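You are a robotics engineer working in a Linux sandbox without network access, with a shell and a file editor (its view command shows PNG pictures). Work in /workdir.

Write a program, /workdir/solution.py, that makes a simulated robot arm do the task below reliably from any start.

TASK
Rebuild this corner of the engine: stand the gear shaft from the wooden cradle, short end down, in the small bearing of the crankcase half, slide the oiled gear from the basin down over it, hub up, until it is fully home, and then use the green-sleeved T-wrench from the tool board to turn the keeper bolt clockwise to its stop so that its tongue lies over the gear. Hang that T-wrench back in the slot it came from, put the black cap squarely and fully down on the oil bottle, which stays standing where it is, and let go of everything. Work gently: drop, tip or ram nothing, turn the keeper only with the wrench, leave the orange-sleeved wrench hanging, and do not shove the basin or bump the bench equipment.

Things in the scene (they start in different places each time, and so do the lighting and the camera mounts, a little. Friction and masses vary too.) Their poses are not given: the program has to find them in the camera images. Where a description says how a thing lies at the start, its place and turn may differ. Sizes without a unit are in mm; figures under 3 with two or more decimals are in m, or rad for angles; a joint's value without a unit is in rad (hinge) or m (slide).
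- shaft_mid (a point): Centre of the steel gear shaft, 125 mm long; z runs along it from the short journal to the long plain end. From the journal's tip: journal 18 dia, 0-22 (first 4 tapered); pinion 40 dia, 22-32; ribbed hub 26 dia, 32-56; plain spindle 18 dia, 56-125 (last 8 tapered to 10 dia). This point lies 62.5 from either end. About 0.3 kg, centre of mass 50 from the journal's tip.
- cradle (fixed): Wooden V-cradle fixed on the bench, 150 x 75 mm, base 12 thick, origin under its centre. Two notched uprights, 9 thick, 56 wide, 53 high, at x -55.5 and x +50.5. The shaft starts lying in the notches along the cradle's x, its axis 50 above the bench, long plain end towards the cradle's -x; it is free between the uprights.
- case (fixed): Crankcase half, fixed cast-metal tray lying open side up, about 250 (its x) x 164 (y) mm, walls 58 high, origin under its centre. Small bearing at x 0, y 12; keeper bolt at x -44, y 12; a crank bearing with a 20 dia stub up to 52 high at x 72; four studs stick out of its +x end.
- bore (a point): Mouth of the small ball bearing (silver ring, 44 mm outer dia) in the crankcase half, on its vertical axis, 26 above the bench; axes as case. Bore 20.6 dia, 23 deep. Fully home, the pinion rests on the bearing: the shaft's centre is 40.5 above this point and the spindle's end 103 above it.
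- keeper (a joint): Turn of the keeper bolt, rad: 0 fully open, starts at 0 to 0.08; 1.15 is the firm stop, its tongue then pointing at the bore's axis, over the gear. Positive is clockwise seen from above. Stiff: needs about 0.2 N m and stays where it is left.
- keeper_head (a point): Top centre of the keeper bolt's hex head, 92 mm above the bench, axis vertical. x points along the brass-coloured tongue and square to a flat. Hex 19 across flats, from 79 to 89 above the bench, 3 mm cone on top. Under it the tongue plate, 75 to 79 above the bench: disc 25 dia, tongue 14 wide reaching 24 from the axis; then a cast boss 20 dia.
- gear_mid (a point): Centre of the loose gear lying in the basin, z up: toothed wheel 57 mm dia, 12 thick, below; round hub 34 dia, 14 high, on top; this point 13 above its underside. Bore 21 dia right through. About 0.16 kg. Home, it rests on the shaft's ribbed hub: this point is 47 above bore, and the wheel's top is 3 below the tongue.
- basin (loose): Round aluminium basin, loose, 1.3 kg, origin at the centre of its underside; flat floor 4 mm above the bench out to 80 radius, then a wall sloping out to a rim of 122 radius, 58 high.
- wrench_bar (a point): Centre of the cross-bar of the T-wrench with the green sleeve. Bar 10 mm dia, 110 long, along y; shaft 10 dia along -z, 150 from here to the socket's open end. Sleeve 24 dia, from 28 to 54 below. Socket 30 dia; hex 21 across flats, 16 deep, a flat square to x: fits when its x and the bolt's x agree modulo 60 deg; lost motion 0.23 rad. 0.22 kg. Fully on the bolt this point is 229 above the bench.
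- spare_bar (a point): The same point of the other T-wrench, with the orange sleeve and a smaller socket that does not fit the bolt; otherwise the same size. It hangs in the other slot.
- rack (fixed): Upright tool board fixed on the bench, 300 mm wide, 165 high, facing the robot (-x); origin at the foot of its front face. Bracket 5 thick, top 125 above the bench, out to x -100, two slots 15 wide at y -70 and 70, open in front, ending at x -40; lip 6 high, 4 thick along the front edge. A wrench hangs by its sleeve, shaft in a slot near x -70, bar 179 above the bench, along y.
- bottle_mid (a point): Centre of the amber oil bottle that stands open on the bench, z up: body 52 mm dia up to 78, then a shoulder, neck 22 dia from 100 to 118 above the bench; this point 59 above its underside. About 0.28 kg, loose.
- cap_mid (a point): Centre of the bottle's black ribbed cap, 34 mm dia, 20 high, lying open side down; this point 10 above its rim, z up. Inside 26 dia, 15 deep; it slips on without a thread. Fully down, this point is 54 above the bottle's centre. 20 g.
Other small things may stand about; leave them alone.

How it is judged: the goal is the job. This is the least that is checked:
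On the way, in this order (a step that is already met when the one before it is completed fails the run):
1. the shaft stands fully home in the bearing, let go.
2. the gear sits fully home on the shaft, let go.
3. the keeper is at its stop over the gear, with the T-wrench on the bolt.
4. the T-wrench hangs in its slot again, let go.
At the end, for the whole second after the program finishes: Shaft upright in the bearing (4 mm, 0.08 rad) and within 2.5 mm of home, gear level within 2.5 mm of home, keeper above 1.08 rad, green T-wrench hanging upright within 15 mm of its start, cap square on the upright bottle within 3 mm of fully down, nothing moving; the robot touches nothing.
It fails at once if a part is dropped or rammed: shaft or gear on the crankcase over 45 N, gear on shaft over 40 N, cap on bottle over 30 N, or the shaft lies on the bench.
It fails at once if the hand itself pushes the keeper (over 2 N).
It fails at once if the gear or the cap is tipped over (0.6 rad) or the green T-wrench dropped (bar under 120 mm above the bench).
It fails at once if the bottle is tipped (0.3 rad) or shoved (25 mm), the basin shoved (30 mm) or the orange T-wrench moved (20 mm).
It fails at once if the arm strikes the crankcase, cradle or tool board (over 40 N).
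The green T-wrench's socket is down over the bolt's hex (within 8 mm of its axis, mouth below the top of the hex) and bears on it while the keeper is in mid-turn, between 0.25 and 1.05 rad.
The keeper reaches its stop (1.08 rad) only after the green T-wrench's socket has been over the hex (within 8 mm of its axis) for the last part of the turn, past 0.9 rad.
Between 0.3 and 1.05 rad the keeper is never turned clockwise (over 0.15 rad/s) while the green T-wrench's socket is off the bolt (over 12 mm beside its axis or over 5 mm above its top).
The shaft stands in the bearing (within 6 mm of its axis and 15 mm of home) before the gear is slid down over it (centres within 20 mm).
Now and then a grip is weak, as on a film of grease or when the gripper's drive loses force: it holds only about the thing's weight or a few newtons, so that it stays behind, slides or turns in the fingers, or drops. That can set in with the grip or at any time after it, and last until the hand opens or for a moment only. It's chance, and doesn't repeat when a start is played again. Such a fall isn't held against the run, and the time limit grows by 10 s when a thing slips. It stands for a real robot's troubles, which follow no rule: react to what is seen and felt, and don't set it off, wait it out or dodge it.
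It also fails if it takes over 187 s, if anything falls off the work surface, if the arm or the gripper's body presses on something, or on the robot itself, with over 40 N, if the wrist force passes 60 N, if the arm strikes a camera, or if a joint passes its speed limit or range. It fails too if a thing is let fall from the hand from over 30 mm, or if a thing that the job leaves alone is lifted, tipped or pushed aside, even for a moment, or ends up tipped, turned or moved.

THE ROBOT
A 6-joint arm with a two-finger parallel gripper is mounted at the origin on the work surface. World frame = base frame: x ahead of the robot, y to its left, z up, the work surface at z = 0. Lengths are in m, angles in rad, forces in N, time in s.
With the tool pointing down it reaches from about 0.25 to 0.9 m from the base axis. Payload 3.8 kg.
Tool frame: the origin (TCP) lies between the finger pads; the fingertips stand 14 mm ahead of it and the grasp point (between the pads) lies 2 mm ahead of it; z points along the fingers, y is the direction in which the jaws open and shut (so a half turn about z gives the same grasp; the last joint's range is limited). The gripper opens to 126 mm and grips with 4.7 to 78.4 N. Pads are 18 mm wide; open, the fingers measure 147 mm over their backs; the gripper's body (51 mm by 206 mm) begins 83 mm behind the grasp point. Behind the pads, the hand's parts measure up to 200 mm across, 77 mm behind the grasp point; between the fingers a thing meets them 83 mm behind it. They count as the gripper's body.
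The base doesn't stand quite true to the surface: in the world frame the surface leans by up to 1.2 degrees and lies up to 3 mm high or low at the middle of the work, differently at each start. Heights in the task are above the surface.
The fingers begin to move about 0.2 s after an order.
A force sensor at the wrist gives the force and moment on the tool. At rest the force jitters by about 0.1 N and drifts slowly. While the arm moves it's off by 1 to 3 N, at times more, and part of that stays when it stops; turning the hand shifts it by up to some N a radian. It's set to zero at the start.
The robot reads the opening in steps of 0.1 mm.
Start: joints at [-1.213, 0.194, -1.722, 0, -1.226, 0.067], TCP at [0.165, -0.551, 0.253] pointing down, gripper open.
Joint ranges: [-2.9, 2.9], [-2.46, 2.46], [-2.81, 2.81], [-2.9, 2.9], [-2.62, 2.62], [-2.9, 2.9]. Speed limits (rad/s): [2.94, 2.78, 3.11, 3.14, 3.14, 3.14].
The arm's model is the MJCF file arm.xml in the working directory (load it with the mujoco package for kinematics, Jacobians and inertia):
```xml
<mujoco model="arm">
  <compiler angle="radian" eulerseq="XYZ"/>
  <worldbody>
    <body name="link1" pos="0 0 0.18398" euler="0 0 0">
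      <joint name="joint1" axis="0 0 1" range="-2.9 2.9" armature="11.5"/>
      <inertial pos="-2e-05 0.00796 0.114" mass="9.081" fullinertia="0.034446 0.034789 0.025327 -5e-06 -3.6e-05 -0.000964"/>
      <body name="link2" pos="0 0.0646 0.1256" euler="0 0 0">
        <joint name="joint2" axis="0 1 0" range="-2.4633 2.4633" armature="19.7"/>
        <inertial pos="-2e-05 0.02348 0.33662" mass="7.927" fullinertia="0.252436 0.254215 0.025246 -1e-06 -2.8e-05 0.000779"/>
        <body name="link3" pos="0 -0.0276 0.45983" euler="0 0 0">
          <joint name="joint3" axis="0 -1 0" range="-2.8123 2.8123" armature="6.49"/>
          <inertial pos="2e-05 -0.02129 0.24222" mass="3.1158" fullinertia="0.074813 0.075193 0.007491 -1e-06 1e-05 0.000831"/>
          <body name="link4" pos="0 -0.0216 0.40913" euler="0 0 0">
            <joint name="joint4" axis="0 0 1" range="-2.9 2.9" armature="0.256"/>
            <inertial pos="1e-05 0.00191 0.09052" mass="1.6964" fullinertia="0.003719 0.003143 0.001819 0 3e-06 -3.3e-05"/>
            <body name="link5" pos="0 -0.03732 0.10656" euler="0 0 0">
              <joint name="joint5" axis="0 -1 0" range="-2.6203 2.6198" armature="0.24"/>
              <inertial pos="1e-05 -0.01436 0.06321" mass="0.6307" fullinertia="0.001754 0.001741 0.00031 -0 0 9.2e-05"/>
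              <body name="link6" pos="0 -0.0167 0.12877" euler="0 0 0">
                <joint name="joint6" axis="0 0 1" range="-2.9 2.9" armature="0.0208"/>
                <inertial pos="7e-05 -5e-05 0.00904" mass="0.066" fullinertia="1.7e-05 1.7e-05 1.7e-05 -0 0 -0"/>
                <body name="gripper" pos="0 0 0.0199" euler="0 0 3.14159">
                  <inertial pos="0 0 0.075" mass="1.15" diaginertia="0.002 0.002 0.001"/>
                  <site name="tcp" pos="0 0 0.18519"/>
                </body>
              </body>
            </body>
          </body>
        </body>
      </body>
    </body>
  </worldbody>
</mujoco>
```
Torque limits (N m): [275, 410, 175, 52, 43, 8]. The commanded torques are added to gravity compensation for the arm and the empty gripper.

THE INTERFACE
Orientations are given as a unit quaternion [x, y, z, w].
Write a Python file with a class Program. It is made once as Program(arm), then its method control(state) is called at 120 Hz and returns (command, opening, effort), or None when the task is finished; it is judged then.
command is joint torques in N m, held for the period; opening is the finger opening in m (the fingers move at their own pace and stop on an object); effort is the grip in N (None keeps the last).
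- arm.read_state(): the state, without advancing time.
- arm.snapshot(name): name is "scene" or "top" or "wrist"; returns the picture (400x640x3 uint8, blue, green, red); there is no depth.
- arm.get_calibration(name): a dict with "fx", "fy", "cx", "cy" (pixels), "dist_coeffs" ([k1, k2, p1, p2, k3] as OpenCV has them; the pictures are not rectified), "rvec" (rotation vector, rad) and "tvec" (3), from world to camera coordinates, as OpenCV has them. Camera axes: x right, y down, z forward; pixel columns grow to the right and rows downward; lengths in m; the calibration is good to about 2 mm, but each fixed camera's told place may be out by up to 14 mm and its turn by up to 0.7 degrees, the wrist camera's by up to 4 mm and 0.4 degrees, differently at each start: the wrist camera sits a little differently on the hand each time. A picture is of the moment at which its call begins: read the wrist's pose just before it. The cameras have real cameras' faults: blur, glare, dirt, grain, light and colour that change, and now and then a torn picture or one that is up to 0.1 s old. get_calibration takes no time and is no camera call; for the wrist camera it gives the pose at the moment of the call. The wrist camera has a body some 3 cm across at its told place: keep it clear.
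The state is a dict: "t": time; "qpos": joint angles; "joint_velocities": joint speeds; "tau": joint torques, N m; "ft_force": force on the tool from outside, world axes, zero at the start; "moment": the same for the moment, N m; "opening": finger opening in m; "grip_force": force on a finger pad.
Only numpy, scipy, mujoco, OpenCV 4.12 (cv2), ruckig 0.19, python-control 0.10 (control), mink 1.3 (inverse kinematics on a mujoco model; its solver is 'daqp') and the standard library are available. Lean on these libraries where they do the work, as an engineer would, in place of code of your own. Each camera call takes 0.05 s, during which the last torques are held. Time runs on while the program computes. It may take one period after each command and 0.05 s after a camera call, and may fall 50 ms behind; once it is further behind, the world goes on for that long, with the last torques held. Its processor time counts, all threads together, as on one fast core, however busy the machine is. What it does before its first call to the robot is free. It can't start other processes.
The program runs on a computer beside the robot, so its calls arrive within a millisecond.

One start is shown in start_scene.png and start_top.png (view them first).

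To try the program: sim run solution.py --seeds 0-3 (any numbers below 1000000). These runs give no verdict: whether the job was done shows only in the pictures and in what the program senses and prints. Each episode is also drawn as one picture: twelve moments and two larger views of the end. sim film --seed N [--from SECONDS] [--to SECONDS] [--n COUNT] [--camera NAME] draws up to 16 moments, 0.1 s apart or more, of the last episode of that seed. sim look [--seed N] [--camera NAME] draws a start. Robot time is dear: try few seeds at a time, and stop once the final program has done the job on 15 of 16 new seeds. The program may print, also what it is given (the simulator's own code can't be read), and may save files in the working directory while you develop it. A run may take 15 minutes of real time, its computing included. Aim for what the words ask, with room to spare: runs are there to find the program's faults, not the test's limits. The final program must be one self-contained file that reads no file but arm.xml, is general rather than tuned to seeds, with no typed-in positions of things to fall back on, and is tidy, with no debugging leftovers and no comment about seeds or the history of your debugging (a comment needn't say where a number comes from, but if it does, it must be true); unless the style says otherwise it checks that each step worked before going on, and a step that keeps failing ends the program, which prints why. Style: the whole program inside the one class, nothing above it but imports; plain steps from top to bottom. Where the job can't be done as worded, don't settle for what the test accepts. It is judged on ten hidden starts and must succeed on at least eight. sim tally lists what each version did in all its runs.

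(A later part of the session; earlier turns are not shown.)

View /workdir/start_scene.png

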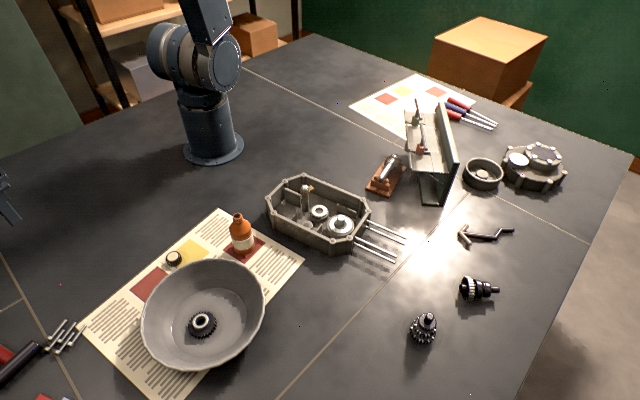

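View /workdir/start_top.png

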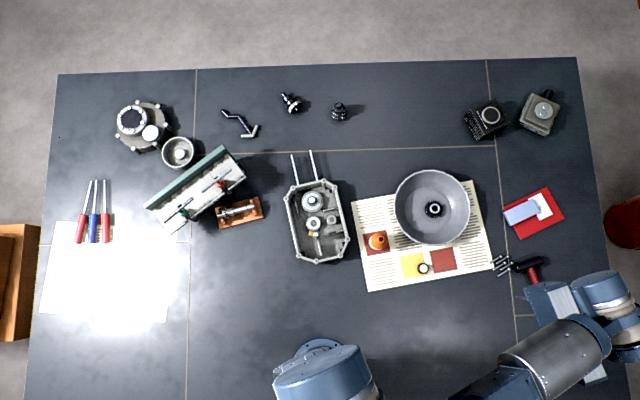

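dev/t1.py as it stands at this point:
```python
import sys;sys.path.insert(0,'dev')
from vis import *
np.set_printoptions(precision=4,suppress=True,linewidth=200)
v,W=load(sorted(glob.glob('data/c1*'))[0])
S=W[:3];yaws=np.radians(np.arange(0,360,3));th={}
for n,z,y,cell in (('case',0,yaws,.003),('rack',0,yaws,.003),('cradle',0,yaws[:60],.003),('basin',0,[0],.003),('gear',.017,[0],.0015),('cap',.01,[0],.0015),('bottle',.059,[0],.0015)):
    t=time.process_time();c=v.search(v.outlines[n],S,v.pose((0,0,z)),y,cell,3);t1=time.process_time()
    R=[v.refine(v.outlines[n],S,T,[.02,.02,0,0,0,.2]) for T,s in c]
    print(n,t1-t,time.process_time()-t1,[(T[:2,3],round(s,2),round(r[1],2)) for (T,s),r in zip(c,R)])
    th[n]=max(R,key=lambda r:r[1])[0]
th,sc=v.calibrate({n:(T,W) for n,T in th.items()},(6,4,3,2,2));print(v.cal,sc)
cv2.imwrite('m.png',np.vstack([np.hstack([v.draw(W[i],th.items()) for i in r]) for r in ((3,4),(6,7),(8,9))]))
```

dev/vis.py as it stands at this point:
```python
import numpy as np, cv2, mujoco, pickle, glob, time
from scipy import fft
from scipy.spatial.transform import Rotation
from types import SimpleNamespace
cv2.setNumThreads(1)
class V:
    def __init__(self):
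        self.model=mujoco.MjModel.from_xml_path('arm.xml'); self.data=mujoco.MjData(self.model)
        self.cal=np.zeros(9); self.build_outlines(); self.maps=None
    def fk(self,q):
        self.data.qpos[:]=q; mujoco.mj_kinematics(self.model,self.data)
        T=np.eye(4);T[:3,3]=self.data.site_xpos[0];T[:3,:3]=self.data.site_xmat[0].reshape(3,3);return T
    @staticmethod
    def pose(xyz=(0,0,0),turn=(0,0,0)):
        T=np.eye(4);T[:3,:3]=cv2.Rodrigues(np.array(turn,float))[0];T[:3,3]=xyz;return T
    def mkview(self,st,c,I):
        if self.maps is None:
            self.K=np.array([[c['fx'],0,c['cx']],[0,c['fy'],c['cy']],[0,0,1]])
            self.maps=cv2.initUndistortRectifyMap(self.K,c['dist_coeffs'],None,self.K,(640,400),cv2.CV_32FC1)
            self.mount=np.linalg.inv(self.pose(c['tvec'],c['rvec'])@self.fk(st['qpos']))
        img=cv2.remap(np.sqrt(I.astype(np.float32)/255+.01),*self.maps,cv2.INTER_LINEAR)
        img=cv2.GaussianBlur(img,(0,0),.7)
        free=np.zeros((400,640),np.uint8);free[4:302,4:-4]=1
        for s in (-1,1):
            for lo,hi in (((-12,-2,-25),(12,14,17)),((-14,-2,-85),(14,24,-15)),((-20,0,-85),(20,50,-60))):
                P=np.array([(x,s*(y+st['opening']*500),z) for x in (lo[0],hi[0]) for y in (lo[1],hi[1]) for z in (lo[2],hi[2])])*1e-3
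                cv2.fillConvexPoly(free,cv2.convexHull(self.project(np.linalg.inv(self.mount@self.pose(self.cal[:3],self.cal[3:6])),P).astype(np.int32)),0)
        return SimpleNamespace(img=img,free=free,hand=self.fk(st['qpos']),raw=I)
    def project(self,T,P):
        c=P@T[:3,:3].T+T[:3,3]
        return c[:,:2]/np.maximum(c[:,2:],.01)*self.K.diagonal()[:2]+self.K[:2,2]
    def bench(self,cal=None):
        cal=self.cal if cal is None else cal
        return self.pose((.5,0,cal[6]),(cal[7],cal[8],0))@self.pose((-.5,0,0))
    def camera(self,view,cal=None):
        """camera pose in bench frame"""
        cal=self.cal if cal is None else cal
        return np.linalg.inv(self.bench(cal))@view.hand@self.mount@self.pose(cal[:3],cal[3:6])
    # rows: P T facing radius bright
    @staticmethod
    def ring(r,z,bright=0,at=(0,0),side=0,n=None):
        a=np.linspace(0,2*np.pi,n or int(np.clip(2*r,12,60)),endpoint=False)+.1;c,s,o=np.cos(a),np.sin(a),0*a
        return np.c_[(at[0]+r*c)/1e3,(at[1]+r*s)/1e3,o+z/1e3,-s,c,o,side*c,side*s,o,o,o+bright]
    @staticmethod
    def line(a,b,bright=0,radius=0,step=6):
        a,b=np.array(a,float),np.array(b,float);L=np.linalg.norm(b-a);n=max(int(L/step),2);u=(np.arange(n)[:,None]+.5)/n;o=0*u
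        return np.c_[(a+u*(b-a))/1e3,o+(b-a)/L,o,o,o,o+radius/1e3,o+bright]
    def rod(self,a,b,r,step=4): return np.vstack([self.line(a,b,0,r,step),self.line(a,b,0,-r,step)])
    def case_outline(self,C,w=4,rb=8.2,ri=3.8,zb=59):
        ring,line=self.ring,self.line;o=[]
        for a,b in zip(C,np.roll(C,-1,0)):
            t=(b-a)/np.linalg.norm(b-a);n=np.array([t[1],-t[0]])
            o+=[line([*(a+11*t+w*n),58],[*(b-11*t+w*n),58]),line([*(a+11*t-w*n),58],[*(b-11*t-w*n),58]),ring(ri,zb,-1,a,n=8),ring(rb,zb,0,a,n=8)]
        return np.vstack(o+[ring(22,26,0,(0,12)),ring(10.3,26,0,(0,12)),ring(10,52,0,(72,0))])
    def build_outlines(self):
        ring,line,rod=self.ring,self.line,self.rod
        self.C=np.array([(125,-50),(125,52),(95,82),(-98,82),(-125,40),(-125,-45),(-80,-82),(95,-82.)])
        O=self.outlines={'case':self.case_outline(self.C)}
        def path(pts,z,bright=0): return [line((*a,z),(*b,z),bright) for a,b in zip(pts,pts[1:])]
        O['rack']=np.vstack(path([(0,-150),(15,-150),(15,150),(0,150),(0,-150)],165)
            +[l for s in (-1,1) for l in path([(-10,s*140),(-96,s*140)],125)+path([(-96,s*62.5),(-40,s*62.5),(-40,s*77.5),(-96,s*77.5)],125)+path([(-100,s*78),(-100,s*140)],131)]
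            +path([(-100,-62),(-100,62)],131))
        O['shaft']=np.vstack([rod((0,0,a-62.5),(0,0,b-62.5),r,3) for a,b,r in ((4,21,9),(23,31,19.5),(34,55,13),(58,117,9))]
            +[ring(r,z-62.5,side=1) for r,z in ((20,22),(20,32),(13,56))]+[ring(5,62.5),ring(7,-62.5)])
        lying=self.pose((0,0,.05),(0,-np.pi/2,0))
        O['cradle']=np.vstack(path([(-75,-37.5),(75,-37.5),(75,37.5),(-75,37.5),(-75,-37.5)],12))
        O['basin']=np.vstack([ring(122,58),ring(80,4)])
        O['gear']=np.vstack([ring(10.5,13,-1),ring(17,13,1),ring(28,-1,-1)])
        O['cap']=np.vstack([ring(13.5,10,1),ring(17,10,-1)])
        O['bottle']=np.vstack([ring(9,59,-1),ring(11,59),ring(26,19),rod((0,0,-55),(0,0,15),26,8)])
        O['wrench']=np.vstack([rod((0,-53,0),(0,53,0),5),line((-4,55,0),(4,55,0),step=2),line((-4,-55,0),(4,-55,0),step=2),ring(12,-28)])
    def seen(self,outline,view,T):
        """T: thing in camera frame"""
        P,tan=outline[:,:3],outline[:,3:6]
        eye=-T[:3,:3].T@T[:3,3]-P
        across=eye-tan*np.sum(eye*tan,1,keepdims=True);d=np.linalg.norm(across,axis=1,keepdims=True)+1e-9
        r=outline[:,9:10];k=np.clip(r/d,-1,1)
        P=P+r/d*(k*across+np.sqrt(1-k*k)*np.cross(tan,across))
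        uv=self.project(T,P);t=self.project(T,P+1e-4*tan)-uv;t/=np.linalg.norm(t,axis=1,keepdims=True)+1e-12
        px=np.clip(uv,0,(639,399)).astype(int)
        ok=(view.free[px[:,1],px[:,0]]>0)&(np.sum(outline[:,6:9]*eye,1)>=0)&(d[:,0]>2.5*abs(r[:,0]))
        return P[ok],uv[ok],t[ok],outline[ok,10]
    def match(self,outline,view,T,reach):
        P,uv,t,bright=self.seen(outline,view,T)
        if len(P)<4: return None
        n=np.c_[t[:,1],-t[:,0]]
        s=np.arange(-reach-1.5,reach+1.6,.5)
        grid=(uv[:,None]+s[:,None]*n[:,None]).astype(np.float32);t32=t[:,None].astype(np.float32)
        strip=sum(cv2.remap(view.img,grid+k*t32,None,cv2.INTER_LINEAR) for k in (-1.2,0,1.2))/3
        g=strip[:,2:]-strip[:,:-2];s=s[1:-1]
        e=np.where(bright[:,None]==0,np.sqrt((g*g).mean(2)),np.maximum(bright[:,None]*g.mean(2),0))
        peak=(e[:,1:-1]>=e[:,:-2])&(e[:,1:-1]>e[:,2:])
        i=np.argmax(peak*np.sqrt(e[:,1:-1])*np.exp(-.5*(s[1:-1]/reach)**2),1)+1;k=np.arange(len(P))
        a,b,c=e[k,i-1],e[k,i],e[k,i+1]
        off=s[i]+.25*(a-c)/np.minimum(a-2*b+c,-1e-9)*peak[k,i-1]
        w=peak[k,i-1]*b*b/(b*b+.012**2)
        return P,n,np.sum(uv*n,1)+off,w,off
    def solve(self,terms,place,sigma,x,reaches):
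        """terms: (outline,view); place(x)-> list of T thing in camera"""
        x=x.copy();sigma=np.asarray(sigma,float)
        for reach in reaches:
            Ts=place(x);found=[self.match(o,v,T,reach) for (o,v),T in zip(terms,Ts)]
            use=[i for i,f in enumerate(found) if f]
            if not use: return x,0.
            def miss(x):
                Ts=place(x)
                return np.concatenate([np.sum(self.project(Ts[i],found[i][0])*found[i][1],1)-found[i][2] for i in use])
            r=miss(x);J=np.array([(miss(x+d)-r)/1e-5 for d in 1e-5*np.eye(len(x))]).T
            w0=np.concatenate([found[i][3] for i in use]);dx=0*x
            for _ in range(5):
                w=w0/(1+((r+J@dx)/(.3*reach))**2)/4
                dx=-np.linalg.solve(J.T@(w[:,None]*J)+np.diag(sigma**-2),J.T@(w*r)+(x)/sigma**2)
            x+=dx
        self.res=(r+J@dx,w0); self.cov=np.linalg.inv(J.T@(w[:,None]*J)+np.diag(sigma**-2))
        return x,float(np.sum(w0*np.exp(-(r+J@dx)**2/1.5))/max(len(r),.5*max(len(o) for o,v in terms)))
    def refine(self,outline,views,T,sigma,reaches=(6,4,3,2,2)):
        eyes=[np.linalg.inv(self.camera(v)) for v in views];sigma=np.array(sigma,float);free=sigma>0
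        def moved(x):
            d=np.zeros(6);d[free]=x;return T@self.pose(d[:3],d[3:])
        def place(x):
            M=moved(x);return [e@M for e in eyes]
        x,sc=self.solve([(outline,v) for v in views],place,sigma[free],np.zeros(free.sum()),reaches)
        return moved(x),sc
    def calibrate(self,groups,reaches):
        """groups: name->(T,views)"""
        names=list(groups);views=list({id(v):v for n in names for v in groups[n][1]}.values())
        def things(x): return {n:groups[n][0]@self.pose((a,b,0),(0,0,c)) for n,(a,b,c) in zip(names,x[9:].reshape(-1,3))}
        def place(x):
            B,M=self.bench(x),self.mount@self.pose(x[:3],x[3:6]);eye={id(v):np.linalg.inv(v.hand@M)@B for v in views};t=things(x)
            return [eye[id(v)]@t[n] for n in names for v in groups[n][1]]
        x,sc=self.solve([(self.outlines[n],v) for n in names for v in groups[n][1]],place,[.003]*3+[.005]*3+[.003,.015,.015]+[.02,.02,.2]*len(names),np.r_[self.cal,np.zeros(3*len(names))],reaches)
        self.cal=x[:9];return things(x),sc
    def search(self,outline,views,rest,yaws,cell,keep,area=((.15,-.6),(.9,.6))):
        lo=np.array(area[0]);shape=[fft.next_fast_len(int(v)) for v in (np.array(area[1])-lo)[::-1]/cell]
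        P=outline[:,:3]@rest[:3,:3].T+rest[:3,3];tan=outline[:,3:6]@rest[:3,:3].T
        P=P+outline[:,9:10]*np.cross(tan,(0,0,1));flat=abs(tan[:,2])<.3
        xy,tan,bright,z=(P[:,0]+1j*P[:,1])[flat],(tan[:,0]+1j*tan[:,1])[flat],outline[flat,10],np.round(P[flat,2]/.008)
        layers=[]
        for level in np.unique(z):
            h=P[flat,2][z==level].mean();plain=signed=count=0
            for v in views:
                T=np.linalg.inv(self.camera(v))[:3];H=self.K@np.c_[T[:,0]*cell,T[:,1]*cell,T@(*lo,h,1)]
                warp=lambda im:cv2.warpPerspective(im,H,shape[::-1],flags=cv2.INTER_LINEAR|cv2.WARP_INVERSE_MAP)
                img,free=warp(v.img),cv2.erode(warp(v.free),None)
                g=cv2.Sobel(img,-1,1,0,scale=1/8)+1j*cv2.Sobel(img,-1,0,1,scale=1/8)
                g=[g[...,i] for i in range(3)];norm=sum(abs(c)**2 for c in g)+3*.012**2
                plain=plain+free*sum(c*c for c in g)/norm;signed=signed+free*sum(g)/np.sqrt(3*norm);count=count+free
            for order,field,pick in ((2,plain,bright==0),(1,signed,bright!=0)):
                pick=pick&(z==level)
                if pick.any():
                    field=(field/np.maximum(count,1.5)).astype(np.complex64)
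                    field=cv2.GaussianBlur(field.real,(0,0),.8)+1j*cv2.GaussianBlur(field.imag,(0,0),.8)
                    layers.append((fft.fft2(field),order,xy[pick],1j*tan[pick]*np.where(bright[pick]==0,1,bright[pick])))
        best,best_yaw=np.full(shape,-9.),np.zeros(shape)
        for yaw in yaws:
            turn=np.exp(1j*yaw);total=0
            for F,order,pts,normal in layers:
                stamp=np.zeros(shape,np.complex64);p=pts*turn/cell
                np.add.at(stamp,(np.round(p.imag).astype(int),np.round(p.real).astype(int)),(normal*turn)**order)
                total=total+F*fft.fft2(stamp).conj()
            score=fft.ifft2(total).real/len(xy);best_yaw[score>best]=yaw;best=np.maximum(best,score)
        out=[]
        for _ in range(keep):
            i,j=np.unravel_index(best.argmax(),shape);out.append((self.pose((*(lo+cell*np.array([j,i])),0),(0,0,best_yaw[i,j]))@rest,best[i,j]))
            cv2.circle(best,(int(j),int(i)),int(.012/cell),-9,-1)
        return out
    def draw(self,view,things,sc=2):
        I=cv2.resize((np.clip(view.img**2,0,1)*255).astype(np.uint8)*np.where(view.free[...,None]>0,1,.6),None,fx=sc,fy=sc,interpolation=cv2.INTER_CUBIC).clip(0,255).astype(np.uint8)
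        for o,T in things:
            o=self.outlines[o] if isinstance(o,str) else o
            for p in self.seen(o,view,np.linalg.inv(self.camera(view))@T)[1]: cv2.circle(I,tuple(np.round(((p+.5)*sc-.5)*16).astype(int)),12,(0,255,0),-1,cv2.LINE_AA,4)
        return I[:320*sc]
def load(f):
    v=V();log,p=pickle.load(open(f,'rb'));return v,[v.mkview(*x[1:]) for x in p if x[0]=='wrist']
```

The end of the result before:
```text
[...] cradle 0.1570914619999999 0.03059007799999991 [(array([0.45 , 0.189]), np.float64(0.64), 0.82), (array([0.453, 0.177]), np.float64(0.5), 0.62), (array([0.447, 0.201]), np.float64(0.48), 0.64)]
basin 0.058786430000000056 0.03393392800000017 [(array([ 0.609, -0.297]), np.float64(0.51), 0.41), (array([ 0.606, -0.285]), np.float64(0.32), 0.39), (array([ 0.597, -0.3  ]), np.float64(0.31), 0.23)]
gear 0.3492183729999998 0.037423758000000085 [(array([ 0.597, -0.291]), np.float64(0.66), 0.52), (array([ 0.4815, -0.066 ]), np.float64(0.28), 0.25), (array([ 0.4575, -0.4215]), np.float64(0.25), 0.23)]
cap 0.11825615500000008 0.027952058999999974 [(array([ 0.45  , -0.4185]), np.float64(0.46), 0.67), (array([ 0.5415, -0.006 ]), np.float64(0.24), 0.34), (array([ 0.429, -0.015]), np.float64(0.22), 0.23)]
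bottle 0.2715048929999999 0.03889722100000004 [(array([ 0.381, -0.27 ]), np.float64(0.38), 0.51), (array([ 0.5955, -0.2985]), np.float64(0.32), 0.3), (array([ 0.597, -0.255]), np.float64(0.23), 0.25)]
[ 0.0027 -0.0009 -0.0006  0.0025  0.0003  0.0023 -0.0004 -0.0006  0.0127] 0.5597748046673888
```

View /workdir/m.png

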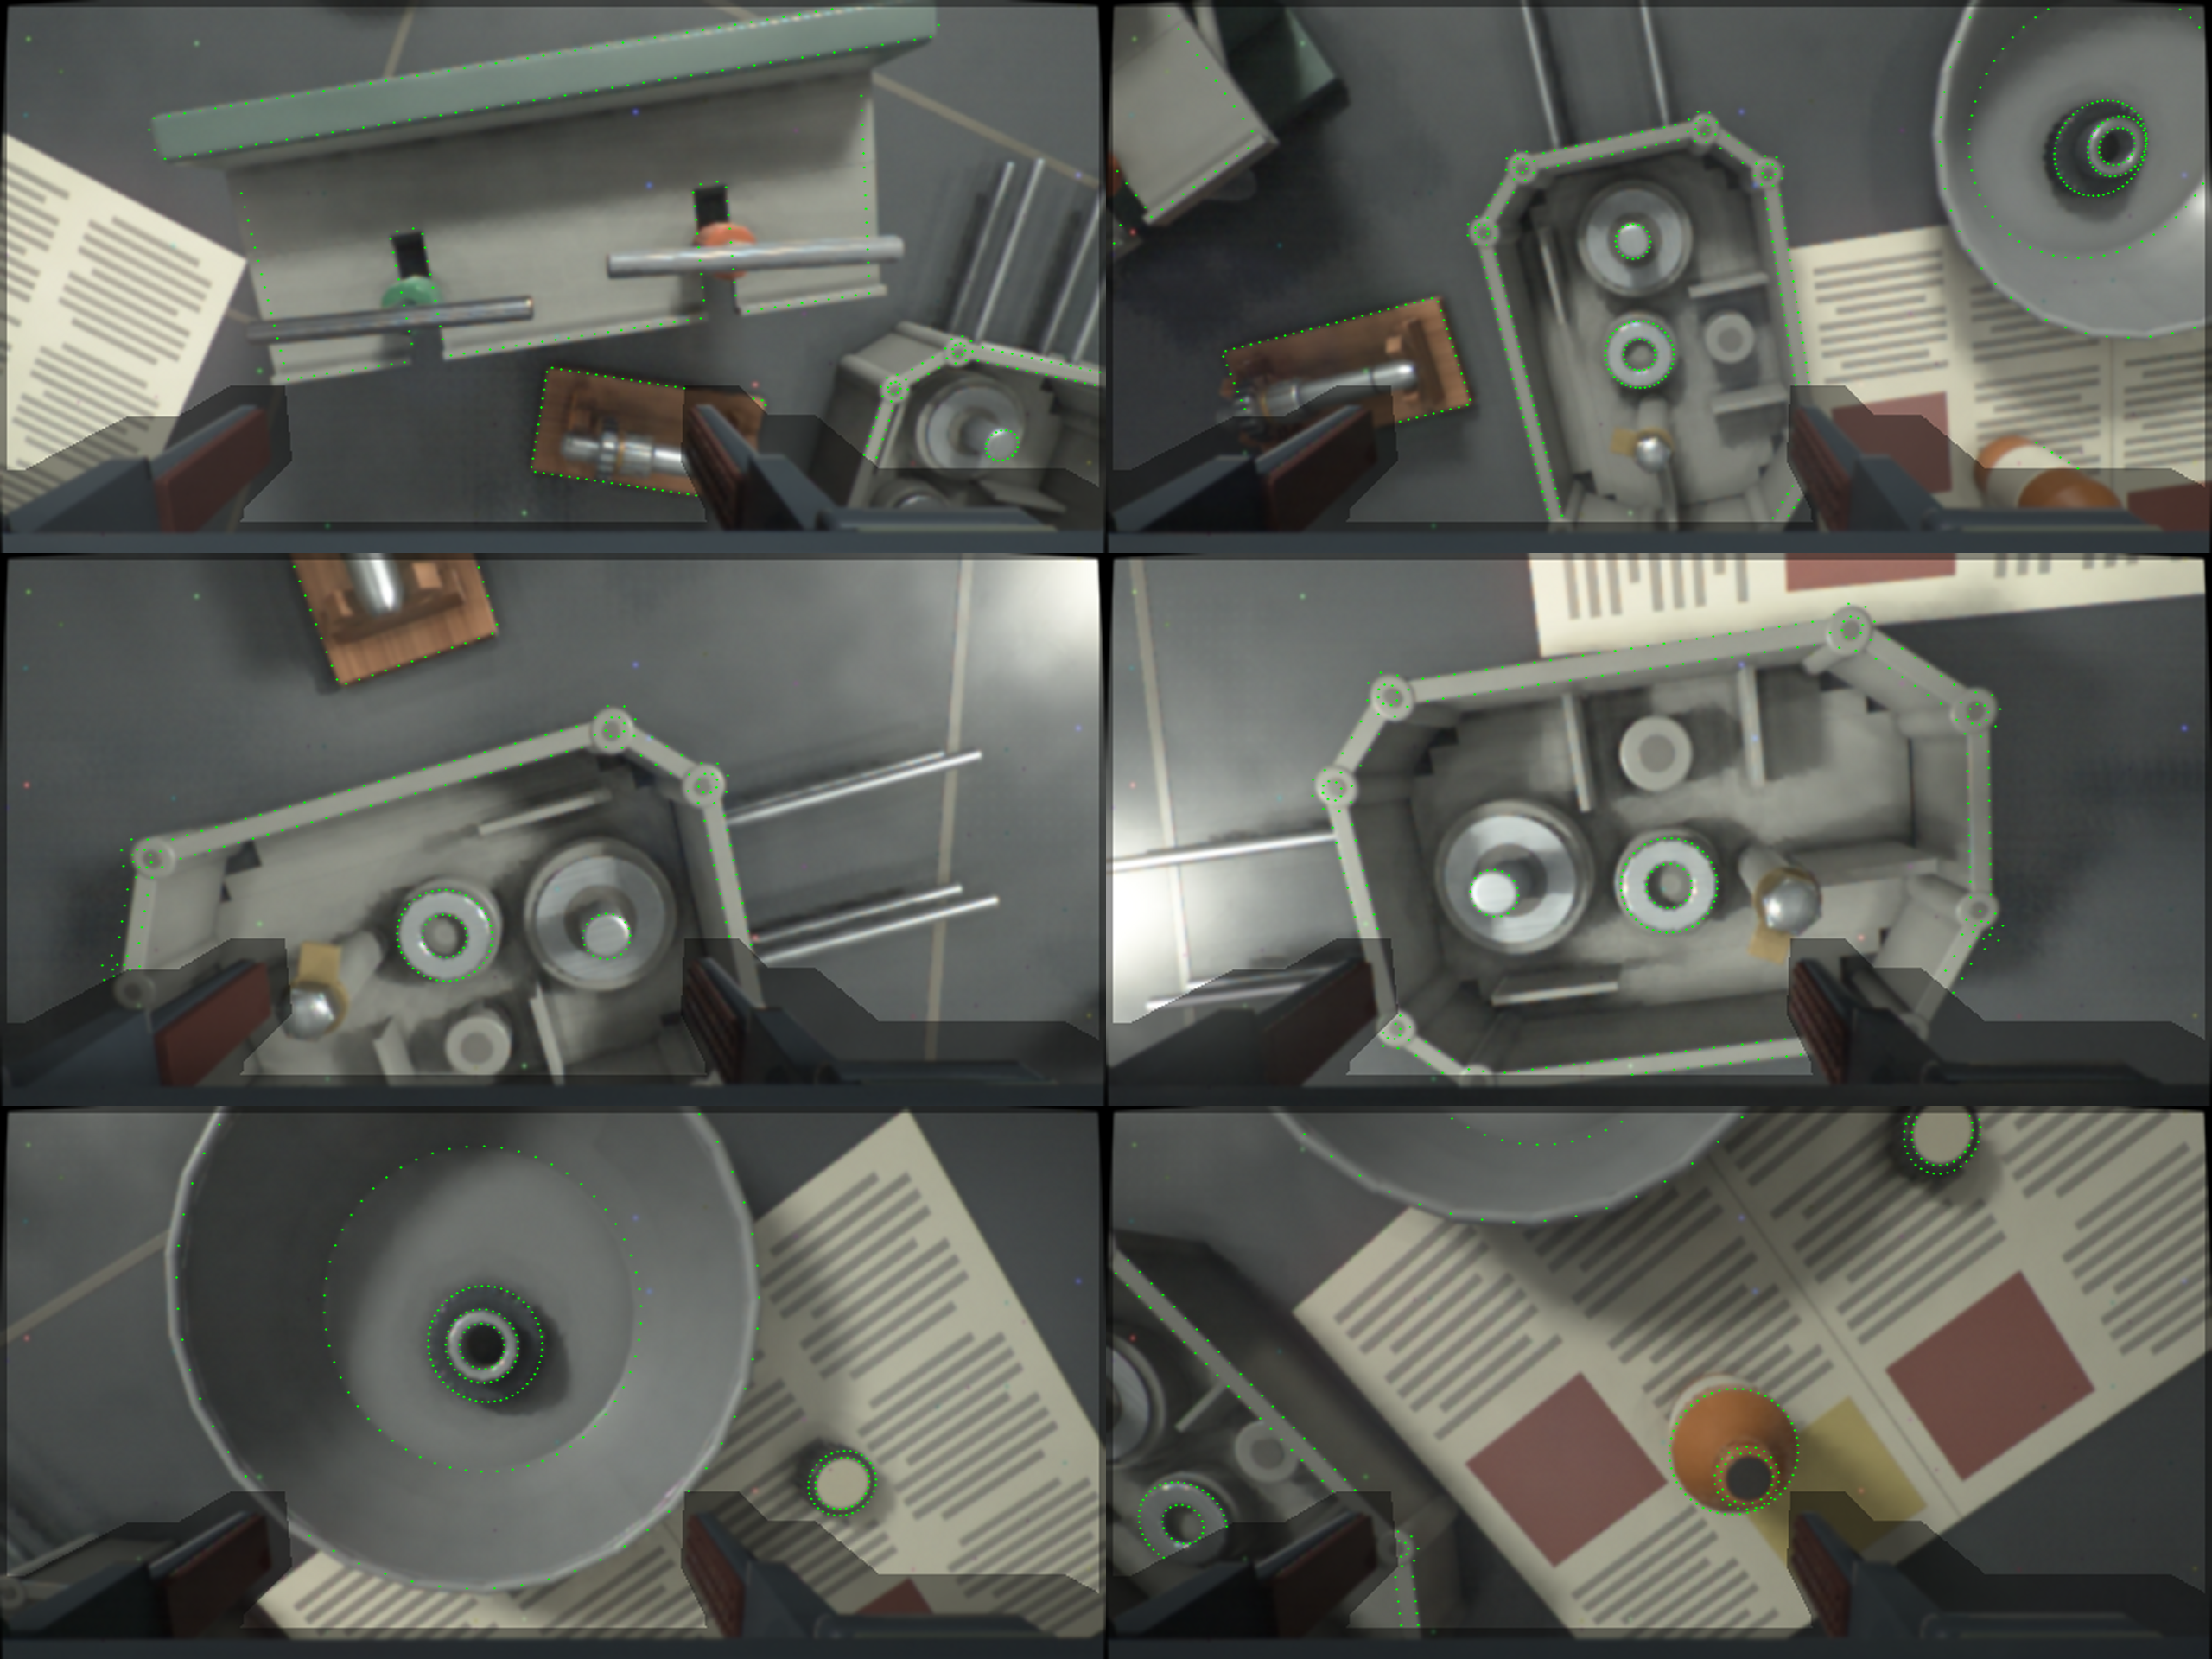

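```bash
cd /workdir; cat > dev/t2.py <<'E'
import sys;sys.path.insert(0,'dev')
from vis import *
import matplotlib.pyplot as plt
exec(open('dev/t1.py').read().split("cv2.imwrite")[0])
def ortho(v,W,T,z,h,c=(0,0)):
    N=700;cell=2*h/N;acc=0;cnt=1e-6
    for w in W:
        M=(np.linalg.inv(v.camera(w))@T)[:3];H=v.K@np.c_[M[:,0]*cell,-M[:,1]*cell,M@(c[0]-h+cell/2,c[1]+h-cell/2,z,1)]
        f=lambda im:cv2.warpPerspective(im,H,(N,N),flags=cv2.INTER_CUBIC|cv2.WARP_INVERSE_MAP)
        m=f(w.free)[...,None]/M[2,3]**4;acc=acc+f(w.img)*m;cnt=cnt+m
    return ((acc/cnt)[...,::-1]**2*1.4).clip(0,1)
fig,ax=plt.subplots(3,3,figsize=(21,21));ax=ax.ravel()
for a,(n,z,h) in zip(ax,[('case',.058,.14),('rack',.125,.16),('rack',.165,.16),('cradle',.05,.08),('gear',.013,.035),('cap',.01,.025),('bottle',.059,.03),('case',.026,.11),('case',.079,.08)]):
    a.imshow(ortho(v,W,th[n],z,h),extent=np.array([-h,h,-h,h])*1e3);a.grid(alpha=.25);a.locator_params(nbins=16)
plt.tight_layout();plt.savefig('m.png',dpi=90)
E
OMP_NUM_THREADS=1 python dev/t2.py >/dev/null
```

View /workdir/m.png

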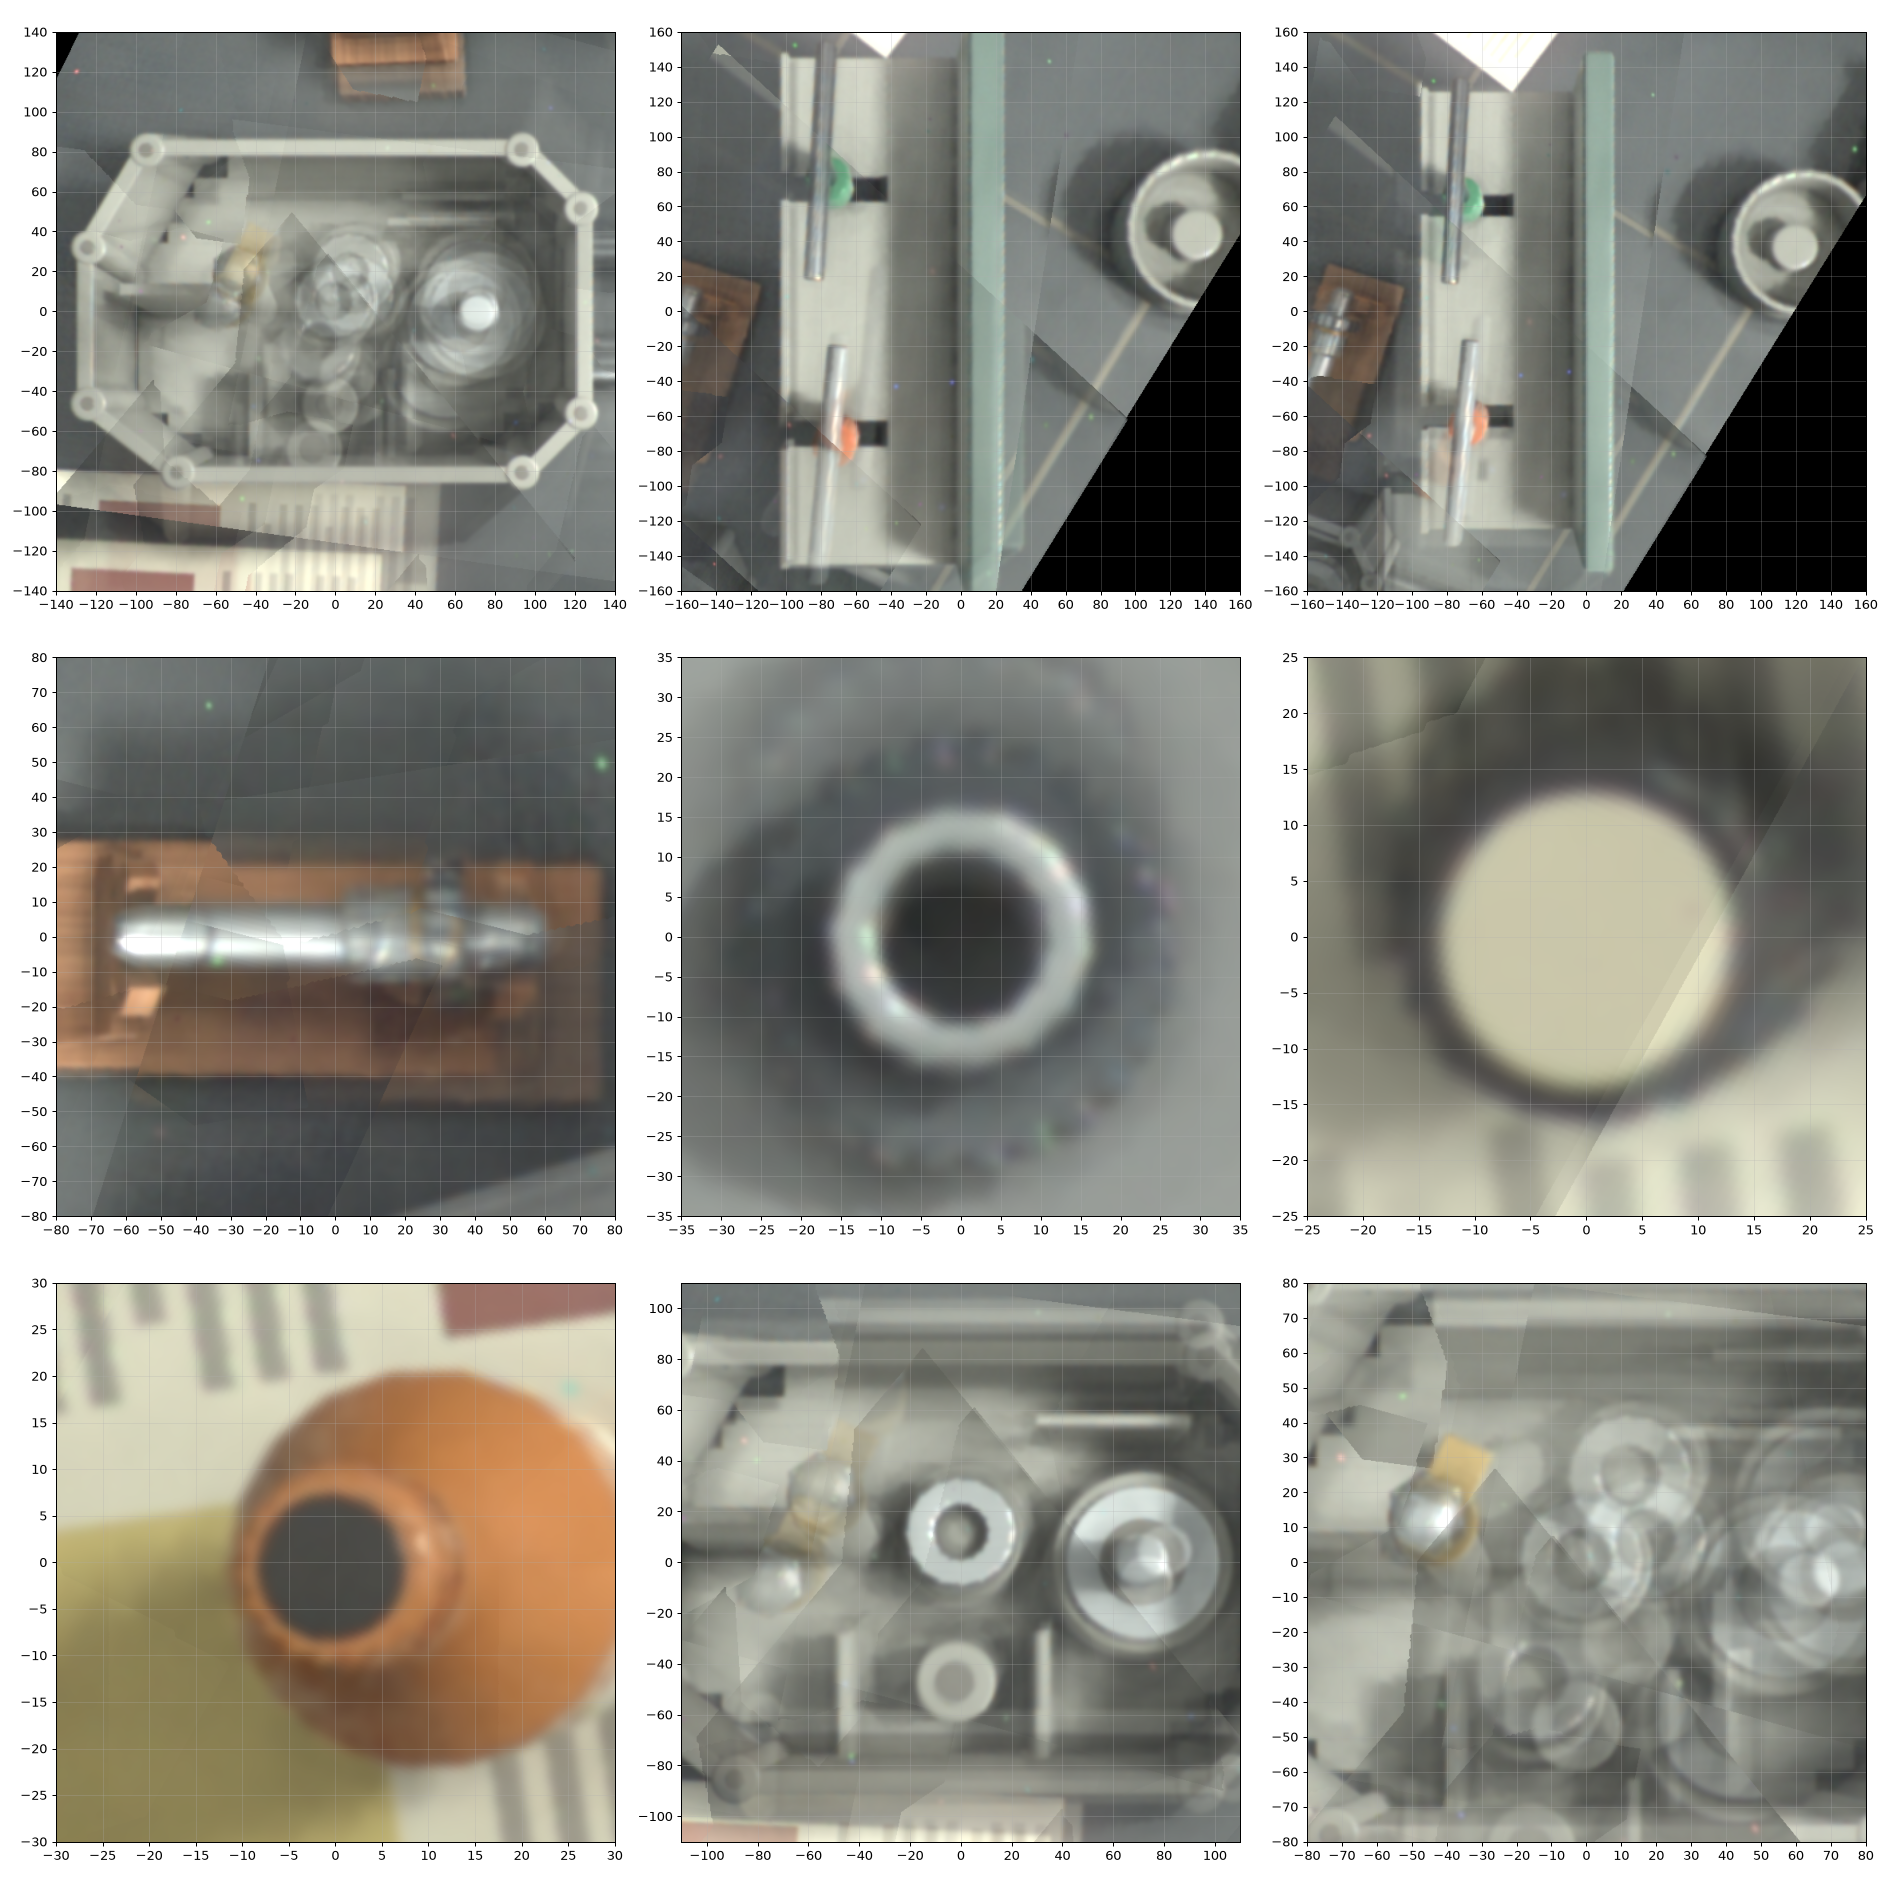

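```bash
cd /workdir; python - <<'E'
s=open('dev/vis.py').read()
s=s.replace("[(125,-50),(125,52),(95,82),(-98,82),(-125,40),(-125,-45),(-80,-82),(95,-82.)]","[(125,-52),(125,52),(95,82),(-95,82),(-125,32),(-125,-47),(-80,-82),(95,-82.)]")
s=s.replace("ring(ri,zb,-1,a,n=8),ring(rb,zb,0,a,n=8)","ring(ri,zb,-1,a*.987,n=8),ring(rb,zb,0,a*.987,n=8)")
s=s.replace("(15,-150),(15,150)","(16,-150),(16,150)").replace("s*140","s*145").replace("ring(17,13,1)","ring(16,13,1)").replace("ring(13.5,10,1)","ring(13,10,1)").replace("ring(9,59,-1)","ring(8,59,-1)")
open('dev/vis.py','w').write(s)
E
cat > dev/t3.py <<'E'
import sys;sys.path.insert(0,'dev')
from vis import *
np.set_printoptions(precision=3,suppress=True,linewidth=200)
ims=[]
for f in sorted(glob.glob('data/c2*')):
    v,S=load(f);yaws=np.radians(np.arange(0,360,3));th={};out=''
    for n,z,y,cell in (('case',0,yaws,.003),('rack',0,yaws,.003),('cradle',0,yaws[:60],.003),('basin',0,[0],.003),('gear',.017,[0],.0015),('cap',.01,[0],.0015),('bottle',.059,[0],.0015)):
        c=v.search(v.outlines[n],S,v.pose((0,0,z)),y,cell,4)
        R=[v.refine(v.outlines[n],S,T,[.02,.02,0,0,0,.2]) for T,s in c]
        b=int(np.argmax([r[1]+k[1] for r,k in zip(R,c)]));th[n]=R[b][0]
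        o=[(k[1],r[1]) for r,k in zip(R,c) if np.linalg.norm(r[0][:2,3]-th[n][:2,3])>.03] or [(0,0)]
        out+=' %s %d %.2f/%.2f(%.2f/%.2f)'%(n,b,c[b][1],R[b][1],*np.max(o,0))
        if n in('case','cradle'): th,sc=v.calibrate({n:(T,S) for n,T in th.items()},(6,4,3,2))
    th,sc=v.calibrate({n:(T,S) for n,T in th.items()},(4,3,2,2));print(out);print('   ',v.cal*1e3,sc)
    yw=lambda T:np.arctan2(T[1,0],T[0,0]);rel=np.linalg.inv(th['rack'])@th['cradle']
    print('   ',*[np.r_[th[n][:2,3],yw(th[n])] for n in ('case','rack','cradle')],'rel',rel[:2,3],yw(rel).round(2),*[th[n][:2,3] for n in ('basin','gear','cap','bottle')])
    ims.append(np.hstack([v.draw(S[i],th.items(),1) for i in (0,4)]))
cv2.imwrite('m.png',np.hstack([np.vstack(ims[:6]),np.vstack(ims[6:])]))
E
OMP_NUM_THREADS=1 python dev/t3.py
```

```text
 case 0 0.44/0.52(0.00/0.00) rack 0 0.55/0.56(0.00/0.00) cradle 0 0.56/0.79(0.38/0.55) basin 0 0.52/0.42(0.00/0.00) gear 0 0.52/0.54(0.24/0.29) cap 0 0.30/0.60(0.21/0.31) bottle 0 0.52/0.58(0.31/0.45)
    [ 0.03   0.228 -0.947  0.377 -2.579 -3.556 -0.97  13.766 -3.299] 0.6242047510350187
    [ 0.497 -0.058 -0.18 ] [0.682 0.152 0.158] [0.429 0.36  2.244] rel [-0.217  0.245] 2.09 [ 0.501 -0.428] [ 0.505 -0.409] [ 0.293 -0.369] [ 0.485 -0.205]
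 case 0 0.49/0.64(0.00/0.00) rack 0 0.53/0.65(0.00/0.00) cradle 0 0.50/0.85(0.49/0.43) basin 0 0.60/0.46(0.00/0.00) gear 0 0.75/0.66(0.30/0.26) cap 0 0.28/0.67(0.22/0.25) bottle 0 0.42/0.57(0.31/0.48)
    [  0.014   0.199  -0.659   0.477   1.762   0.955  -0.692   9.668 -16.737] 0.6834901818506927
    [ 0.504 -0.096  0.036] [0.614 0.396 0.373] [0.332 0.363 2.44 ] rel [-0.275  0.072] 2.07 [ 0.591 -0.351] [ 0.595 -0.357] [ 0.309 -0.377] [ 0.353 -0.273]
 case 0 0.51/0.45(0.00/0.00) rack 0 0.50/0.63(0.33/0.39) cradle 0 0.59/0.74(0.40/0.59) basin 0 0.54/0.43(0.00/0.00) gear 0 0.76/0.67(0.27/0.23) cap 0 0.54/0.69(0.21/0.30) bottle 0 0.54/0.60(0.34/0.45)
    [ 0.009 -0.461  2.071  2.036  0.676  2.38   2.12   4.249 13.277] 0.670458023336806
    [ 0.485  0.002 -0.056] [0.665 0.209 0.25 ] [0.457 0.363 2.162] rel [-0.163  0.201] 1.91 [ 0.608 -0.335] [ 0.622 -0.344] [ 0.449 -0.354] [ 0.507 -0.151]
 case 0 0.48/0.61(0.26/0.21) rack 0 0.52/0.64(0.33/0.32) cradle 0 0.69/0.86(0.43/0.38) basin 0 0.59/0.45(0.00/0.00) gear 0 0.70/0.62(0.23/0.19) cap 0 0.34/0.51(0.21/0.28) bottle 0 0.58/0.60(0.33/0.46)
    [-0.003  0.168 -0.672  1.525 -0.64   4.017 -0.692 -1.574 11.935] 0.6806380888071708
    [ 0.523 -0.032 -0.185] [0.688 0.303 0.237] [0.482 0.186 2.165] rel [-0.227 -0.065] 1.93 [ 0.511 -0.42 ] [ 0.531 -0.425] [ 0.388 -0.236] [ 0.511 -0.226]
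 case 0 0.46/0.50(0.00/0.00) rack 0 0.53/0.59(0.00/0.00) cradle 0 0.69/0.84(0.44/0.44) basin 0 0.56/0.41(0.00/0.00) gear 0 0.76/0.68(0.27/0.27) cap 0 0.48/0.67(0.21/0.29) bottle 0 0.50/0.52(0.30/0.51)
    [ 0.059  0.409 -1.614  0.262 -0.214 -3.017 -1.659 18.095  1.96 ] 0.6599351555059407
    [ 0.475 -0.008 -0.094] [0.656 0.324 0.34 ] [0.51  0.242 1.882] rel [-0.165 -0.028] 1.54 [ 0.555 -0.43 ] [ 0.556 -0.43 ] [ 0.397 -0.427] [ 0.455 -0.215]
 case 0 0.52/0.61(0.00/0.00) rack 0 0.50/0.63(0.00/0.00) cradle 0 0.61/0.79(0.00/0.00) basin 0 0.60/0.47(0.00/0.00) gear 0 0.73/0.67(0.27/0.29) cap 0 0.53/0.69(0.21/0.24) bottle 0 0.57/0.59(0.34/0.50)
    [ 0.024 -0.156  0.727  2.357 -3.07   3.497  0.742 17.352 -7.63 ] 0.6748376264776994
    [ 0.473  0.003 -0.121] [0.638 0.285 0.132] [0.458 0.259 2.357] rel [-0.182 -0.002] 2.23 [ 0.541 -0.374] [ 0.556 -0.362] [ 0.366 -0.267] [ 0.494 -0.162]
 case 0 0.50/0.65(0.00/0.00) rack 0 0.51/0.63(0.00/0.00) cradle 0 0.70/0.82(0.45/0.33) basin 0 0.60/0.48(0.00/0.00) gear 0 0.74/0.66(0.29/0.40) cap 0 0.46/0.61(0.23/0.30) bottle 0 0.41/0.56(0.35/0.47)
    [ 0.025  0.053 -0.127  1.404 -3.983 -3.742 -0.134 -0.008  7.664] 0.6815747534646291
    [0.547 0.022 0.126] [0.594 0.351 0.443] [0.412 0.226 1.806] rel [-0.218 -0.035] 1.36 [ 0.566 -0.329] [ 0.557 -0.322] [ 0.384 -0.239] [ 0.344 -0.312]
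 case 0 0.52/0.61(0.00/0.00) rack 0 0.55/0.67(0.00/0.00) cradle 0 0.63/0.89(0.52/0.54) basin 0 0.61/0.44(0.00/0.00) gear 0 0.68/0.59(0.29/0.25) cap 0 0.42/0.66(0.23/0.28) bottle 0 0.35/0.67(0.34/0.48)
    [-0.001  0.136 -0.613  0.79   1.581  2.362 -0.627 10.553 15.647] 0.6728271112061611
    [ 0.556  0.001 -0.154] [0.657 0.247 0.529] [0.381 0.324 2.036] rel [-0.2    0.206] 1.51 [ 0.517 -0.251] [ 0.526 -0.261] [ 0.345 -0.259] [ 0.295 -0.314]
 case 0 0.52/0.67(0.00/0.00) rack 0 0.57/0.59(0.00/0.00) cradle 0 0.61/0.74(0.46/0.47) basin 0 0.57/0.43(0.00/0.00) gear 0 0.82/0.68(0.25/0.24) cap 0 0.34/0.69(0.21/0.30) bottle 0 0.49/0.52(0.27/0.47)
    [ 0.045  0.038 -0.182 -2.863 -2.718 -0.156 -0.18  -7.043 13.215] 0.6680705513268744
    [0.562 0.007 0.122] [0.63  0.357 0.701] [0.474 0.241 1.652] rel [-0.194  0.012] 0.95 [ 0.621 -0.275] [ 0.616 -0.282] [ 0.326 -0.28 ] [ 0.431 -0.178]
 case 0 0.48/0.50(0.00/0.00) rack 0 0.59/0.58(0.00/0.00) cradle 0 0.64/0.82(0.47/0.45) basin 0 0.56/0.43(0.00/0.00) gear 0 0.66/0.59(0.25/0.29) cap 0 0.32/0.71(0.24/0.32) bottle 0 0.43/0.62(0.31/0.45)
    [-0.028  0.61  -2.511 -0.118 -5.806 -1.692 -2.585 -4.841 -6.283] 0.684067461804273
    [ 0.5   -0.087 -0.207] [0.668 0.205 0.376] [0.438 0.304 2.27 ] rel [-0.178  0.176] 1.89 [ 0.51  -0.449] [ 0.507 -0.441] [ 0.313 -0.306] [ 0.377 -0.237]
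 case 0 0.51/0.56(0.00/0.00) rack 0 0.51/0.60(0.34/0.35) cradle 0 0.55/0.70(0.46/0.57) basin 0 0.53/0.42(0.00/0.00) gear 0 0.69/0.56(0.28/0.27) cap 0 0.56/0.70(0.20/0.30) bottle 0 0.48/0.52(0.31/0.46)
    [ 0.03  -0.337  1.493  0.88   1.781 -1.67   1.536 -8.998 -9.721] 0.6487752310089349
    [ 0.527  0.094 -0.14 ] [0.583 0.406 0.659] [0.469 0.297 2.277] rel [-0.157 -0.016] 1.62 [ 0.667 -0.233] [ 0.668 -0.22 ] [ 0.382 -0.287] [ 0.442 -0.208]
 case 0 0.54/0.74(0.00/0.00) rack 0 0.57/0.59(0.37/0.29) cradle 1 0.53/0.73(0.54/0.43) basin 0 0.59/0.42(0.00/0.00) gear 0 0.74/0.65(0.27/0.24) cap 0 0.54/0.71(0.26/0.25) bottle 0 0.48/0.61(0.24/0.46)
    [ 0.008 -0.117  0.507 -1.215 -3.07  -1.768  0.526  6.07  11.239] 0.6904095012987173
    [ 0.535 -0.078 -0.105] [0.674 0.293 0.365] [0.512 0.296 2.395] rel [-0.151  0.061] 2.03 [ 0.57  -0.399] [ 0.559 -0.406] [ 0.469 -0.248] [ 0.386 -0.193]
```

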